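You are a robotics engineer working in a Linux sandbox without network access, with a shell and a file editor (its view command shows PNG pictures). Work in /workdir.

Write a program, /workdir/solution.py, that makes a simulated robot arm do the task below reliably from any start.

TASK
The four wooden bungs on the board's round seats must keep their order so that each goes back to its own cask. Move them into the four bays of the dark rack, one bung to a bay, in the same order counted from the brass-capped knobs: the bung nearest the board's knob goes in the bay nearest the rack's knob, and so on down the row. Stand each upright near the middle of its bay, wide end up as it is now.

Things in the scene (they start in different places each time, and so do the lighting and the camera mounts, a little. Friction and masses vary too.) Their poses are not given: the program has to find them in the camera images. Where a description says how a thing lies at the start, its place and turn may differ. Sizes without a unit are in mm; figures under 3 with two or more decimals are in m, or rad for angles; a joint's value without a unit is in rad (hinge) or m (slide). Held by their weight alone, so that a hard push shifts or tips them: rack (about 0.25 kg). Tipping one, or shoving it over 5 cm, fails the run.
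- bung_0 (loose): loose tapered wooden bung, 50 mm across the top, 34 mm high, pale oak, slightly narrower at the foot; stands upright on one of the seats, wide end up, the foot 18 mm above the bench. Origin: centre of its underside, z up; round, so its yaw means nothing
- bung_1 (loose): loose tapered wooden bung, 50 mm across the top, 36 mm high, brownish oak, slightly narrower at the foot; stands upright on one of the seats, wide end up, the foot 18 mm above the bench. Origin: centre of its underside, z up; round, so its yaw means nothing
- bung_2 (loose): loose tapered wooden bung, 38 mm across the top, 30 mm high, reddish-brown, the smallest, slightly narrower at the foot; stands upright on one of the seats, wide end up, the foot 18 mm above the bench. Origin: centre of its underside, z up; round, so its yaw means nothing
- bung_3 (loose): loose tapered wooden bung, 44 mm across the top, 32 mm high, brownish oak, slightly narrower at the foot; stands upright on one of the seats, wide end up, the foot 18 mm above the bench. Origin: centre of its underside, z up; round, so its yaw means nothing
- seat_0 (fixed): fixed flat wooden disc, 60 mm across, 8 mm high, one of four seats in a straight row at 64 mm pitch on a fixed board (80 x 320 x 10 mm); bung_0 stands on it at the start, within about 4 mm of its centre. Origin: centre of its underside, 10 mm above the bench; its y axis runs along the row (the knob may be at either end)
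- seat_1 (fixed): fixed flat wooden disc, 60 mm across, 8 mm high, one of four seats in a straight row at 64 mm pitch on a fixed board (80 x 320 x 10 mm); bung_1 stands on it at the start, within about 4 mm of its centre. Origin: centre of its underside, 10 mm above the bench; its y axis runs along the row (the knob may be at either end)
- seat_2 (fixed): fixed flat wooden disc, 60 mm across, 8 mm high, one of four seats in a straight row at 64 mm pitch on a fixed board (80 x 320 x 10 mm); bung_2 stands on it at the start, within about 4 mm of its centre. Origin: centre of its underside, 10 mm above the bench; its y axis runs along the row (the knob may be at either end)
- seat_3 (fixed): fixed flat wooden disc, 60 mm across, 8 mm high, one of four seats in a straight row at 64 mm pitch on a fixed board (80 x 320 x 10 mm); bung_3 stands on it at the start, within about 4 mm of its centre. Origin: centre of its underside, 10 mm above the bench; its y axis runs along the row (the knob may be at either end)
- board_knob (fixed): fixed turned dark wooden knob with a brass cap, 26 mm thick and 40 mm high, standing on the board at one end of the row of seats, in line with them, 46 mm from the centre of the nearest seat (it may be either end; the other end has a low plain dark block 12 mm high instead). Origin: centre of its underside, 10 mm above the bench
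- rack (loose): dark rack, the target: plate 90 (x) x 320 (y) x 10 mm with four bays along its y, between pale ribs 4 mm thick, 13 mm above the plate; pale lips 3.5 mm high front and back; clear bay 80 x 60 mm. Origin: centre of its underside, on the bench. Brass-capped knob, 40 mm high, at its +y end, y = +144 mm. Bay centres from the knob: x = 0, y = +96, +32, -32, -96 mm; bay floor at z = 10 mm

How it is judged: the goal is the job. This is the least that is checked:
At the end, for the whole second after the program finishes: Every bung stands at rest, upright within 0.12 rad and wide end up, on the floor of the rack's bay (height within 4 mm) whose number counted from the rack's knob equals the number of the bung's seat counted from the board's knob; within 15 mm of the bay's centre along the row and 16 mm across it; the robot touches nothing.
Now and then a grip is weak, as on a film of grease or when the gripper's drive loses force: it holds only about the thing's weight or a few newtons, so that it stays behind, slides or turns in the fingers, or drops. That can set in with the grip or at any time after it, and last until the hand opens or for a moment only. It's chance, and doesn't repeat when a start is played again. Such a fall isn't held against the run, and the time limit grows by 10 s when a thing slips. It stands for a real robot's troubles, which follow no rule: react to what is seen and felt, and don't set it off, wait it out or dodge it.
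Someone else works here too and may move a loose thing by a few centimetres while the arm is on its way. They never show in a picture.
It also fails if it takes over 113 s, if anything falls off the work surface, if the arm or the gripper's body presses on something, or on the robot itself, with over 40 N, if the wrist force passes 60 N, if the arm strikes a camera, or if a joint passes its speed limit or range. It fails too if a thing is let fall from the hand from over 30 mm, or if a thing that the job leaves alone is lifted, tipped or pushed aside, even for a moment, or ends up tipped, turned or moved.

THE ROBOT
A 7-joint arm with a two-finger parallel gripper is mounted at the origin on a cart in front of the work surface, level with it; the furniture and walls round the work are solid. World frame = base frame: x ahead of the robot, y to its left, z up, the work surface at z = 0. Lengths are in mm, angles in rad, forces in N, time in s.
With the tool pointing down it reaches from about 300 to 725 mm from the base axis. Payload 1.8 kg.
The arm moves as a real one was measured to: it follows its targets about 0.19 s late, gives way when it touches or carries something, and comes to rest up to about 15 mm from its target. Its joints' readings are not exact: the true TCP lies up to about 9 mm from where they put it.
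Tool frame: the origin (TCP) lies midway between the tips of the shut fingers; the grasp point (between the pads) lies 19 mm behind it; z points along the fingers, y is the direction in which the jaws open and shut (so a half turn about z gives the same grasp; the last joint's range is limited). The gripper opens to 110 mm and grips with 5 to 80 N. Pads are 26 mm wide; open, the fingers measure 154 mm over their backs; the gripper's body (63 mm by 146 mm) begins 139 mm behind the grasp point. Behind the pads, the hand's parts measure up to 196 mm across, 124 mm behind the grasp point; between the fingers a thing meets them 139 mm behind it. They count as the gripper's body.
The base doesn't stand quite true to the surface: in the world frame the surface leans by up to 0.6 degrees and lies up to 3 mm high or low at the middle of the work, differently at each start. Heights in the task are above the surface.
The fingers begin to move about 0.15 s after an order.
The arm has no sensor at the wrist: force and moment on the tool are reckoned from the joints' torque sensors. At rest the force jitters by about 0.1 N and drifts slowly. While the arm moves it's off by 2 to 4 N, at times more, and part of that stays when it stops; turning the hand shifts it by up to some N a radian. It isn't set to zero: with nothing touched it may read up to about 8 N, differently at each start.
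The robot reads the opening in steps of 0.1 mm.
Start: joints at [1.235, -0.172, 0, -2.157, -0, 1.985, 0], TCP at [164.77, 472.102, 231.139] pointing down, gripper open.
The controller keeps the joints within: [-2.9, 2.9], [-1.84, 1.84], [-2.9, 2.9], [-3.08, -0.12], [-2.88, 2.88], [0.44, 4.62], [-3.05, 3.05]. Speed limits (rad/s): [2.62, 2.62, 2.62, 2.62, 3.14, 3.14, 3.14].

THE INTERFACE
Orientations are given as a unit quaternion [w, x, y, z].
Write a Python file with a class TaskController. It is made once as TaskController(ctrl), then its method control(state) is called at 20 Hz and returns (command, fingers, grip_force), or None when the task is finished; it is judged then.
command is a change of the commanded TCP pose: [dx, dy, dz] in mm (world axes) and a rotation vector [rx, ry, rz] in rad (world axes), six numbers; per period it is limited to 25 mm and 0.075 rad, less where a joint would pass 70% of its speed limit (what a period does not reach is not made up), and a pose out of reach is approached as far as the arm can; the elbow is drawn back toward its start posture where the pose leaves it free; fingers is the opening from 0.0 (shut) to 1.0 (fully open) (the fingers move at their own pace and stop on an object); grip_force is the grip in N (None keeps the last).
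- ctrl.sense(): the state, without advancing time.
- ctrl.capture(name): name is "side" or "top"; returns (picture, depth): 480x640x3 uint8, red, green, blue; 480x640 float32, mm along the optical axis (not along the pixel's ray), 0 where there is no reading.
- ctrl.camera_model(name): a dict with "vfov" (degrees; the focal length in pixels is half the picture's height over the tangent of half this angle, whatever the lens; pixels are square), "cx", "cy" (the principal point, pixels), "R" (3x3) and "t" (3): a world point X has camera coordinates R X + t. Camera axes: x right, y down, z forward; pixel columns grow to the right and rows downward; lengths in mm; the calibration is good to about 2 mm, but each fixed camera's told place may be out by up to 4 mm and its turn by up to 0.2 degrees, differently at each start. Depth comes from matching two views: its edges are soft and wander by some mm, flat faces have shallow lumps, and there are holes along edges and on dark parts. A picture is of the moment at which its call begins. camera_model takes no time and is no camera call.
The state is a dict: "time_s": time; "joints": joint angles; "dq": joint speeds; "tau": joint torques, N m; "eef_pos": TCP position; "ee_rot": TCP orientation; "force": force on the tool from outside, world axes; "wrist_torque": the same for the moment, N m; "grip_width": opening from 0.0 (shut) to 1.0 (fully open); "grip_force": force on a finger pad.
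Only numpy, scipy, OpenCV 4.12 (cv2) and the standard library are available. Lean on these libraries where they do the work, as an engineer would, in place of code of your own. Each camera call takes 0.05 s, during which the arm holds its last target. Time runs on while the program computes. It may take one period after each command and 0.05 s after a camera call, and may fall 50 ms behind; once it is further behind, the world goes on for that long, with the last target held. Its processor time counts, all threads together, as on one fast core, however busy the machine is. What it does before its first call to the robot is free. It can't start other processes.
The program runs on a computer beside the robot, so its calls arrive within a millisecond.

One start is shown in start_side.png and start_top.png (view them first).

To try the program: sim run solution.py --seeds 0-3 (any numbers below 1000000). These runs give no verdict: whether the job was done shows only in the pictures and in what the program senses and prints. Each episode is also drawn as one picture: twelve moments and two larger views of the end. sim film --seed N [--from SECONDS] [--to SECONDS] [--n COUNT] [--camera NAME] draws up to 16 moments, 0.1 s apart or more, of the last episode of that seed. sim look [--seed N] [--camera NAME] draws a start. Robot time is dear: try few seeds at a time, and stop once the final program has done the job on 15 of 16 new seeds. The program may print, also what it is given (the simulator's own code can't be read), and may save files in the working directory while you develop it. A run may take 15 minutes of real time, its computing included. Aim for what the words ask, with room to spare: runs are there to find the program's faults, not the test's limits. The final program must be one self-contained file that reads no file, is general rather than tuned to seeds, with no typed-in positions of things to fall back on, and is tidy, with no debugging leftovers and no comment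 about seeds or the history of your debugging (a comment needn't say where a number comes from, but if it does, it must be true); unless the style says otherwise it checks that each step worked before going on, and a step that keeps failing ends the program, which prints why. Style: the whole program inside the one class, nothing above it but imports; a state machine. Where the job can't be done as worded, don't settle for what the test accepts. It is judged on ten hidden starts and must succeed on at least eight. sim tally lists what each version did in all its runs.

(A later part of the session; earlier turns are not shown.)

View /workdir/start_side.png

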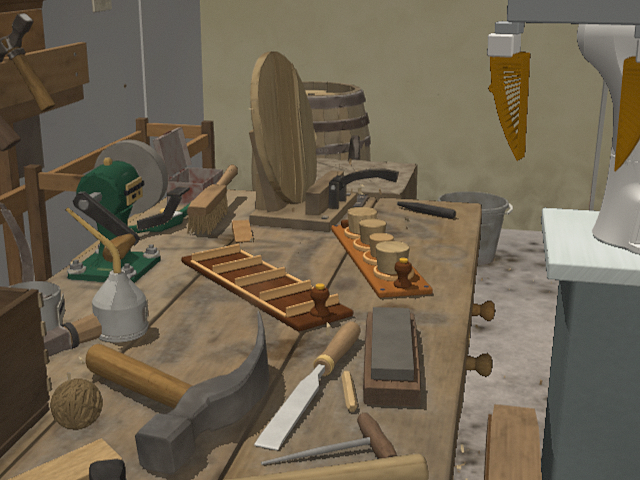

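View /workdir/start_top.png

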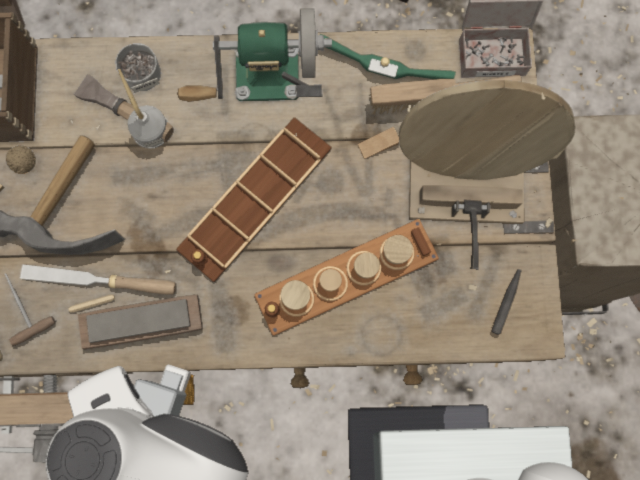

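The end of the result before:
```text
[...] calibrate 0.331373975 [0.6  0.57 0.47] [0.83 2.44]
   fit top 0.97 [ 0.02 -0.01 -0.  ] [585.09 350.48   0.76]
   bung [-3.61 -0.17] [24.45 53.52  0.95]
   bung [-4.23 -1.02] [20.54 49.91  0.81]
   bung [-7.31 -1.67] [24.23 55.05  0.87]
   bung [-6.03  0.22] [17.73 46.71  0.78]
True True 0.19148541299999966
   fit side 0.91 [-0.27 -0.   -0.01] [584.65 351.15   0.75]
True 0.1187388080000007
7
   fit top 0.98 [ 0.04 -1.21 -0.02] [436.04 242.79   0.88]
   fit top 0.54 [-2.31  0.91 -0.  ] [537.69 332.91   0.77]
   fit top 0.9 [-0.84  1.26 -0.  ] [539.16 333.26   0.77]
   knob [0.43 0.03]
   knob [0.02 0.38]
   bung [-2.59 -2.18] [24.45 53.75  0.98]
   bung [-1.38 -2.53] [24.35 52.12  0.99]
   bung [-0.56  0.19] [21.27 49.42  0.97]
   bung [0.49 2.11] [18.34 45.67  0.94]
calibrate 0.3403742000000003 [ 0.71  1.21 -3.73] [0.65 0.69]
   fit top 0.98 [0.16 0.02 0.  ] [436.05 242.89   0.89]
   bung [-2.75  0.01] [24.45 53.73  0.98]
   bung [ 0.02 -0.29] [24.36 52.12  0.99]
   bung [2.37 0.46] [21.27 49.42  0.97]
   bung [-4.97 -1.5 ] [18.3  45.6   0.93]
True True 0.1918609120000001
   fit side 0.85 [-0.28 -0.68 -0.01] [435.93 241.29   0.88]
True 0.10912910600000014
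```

View /workdir/a.png

View /workdir/b.png

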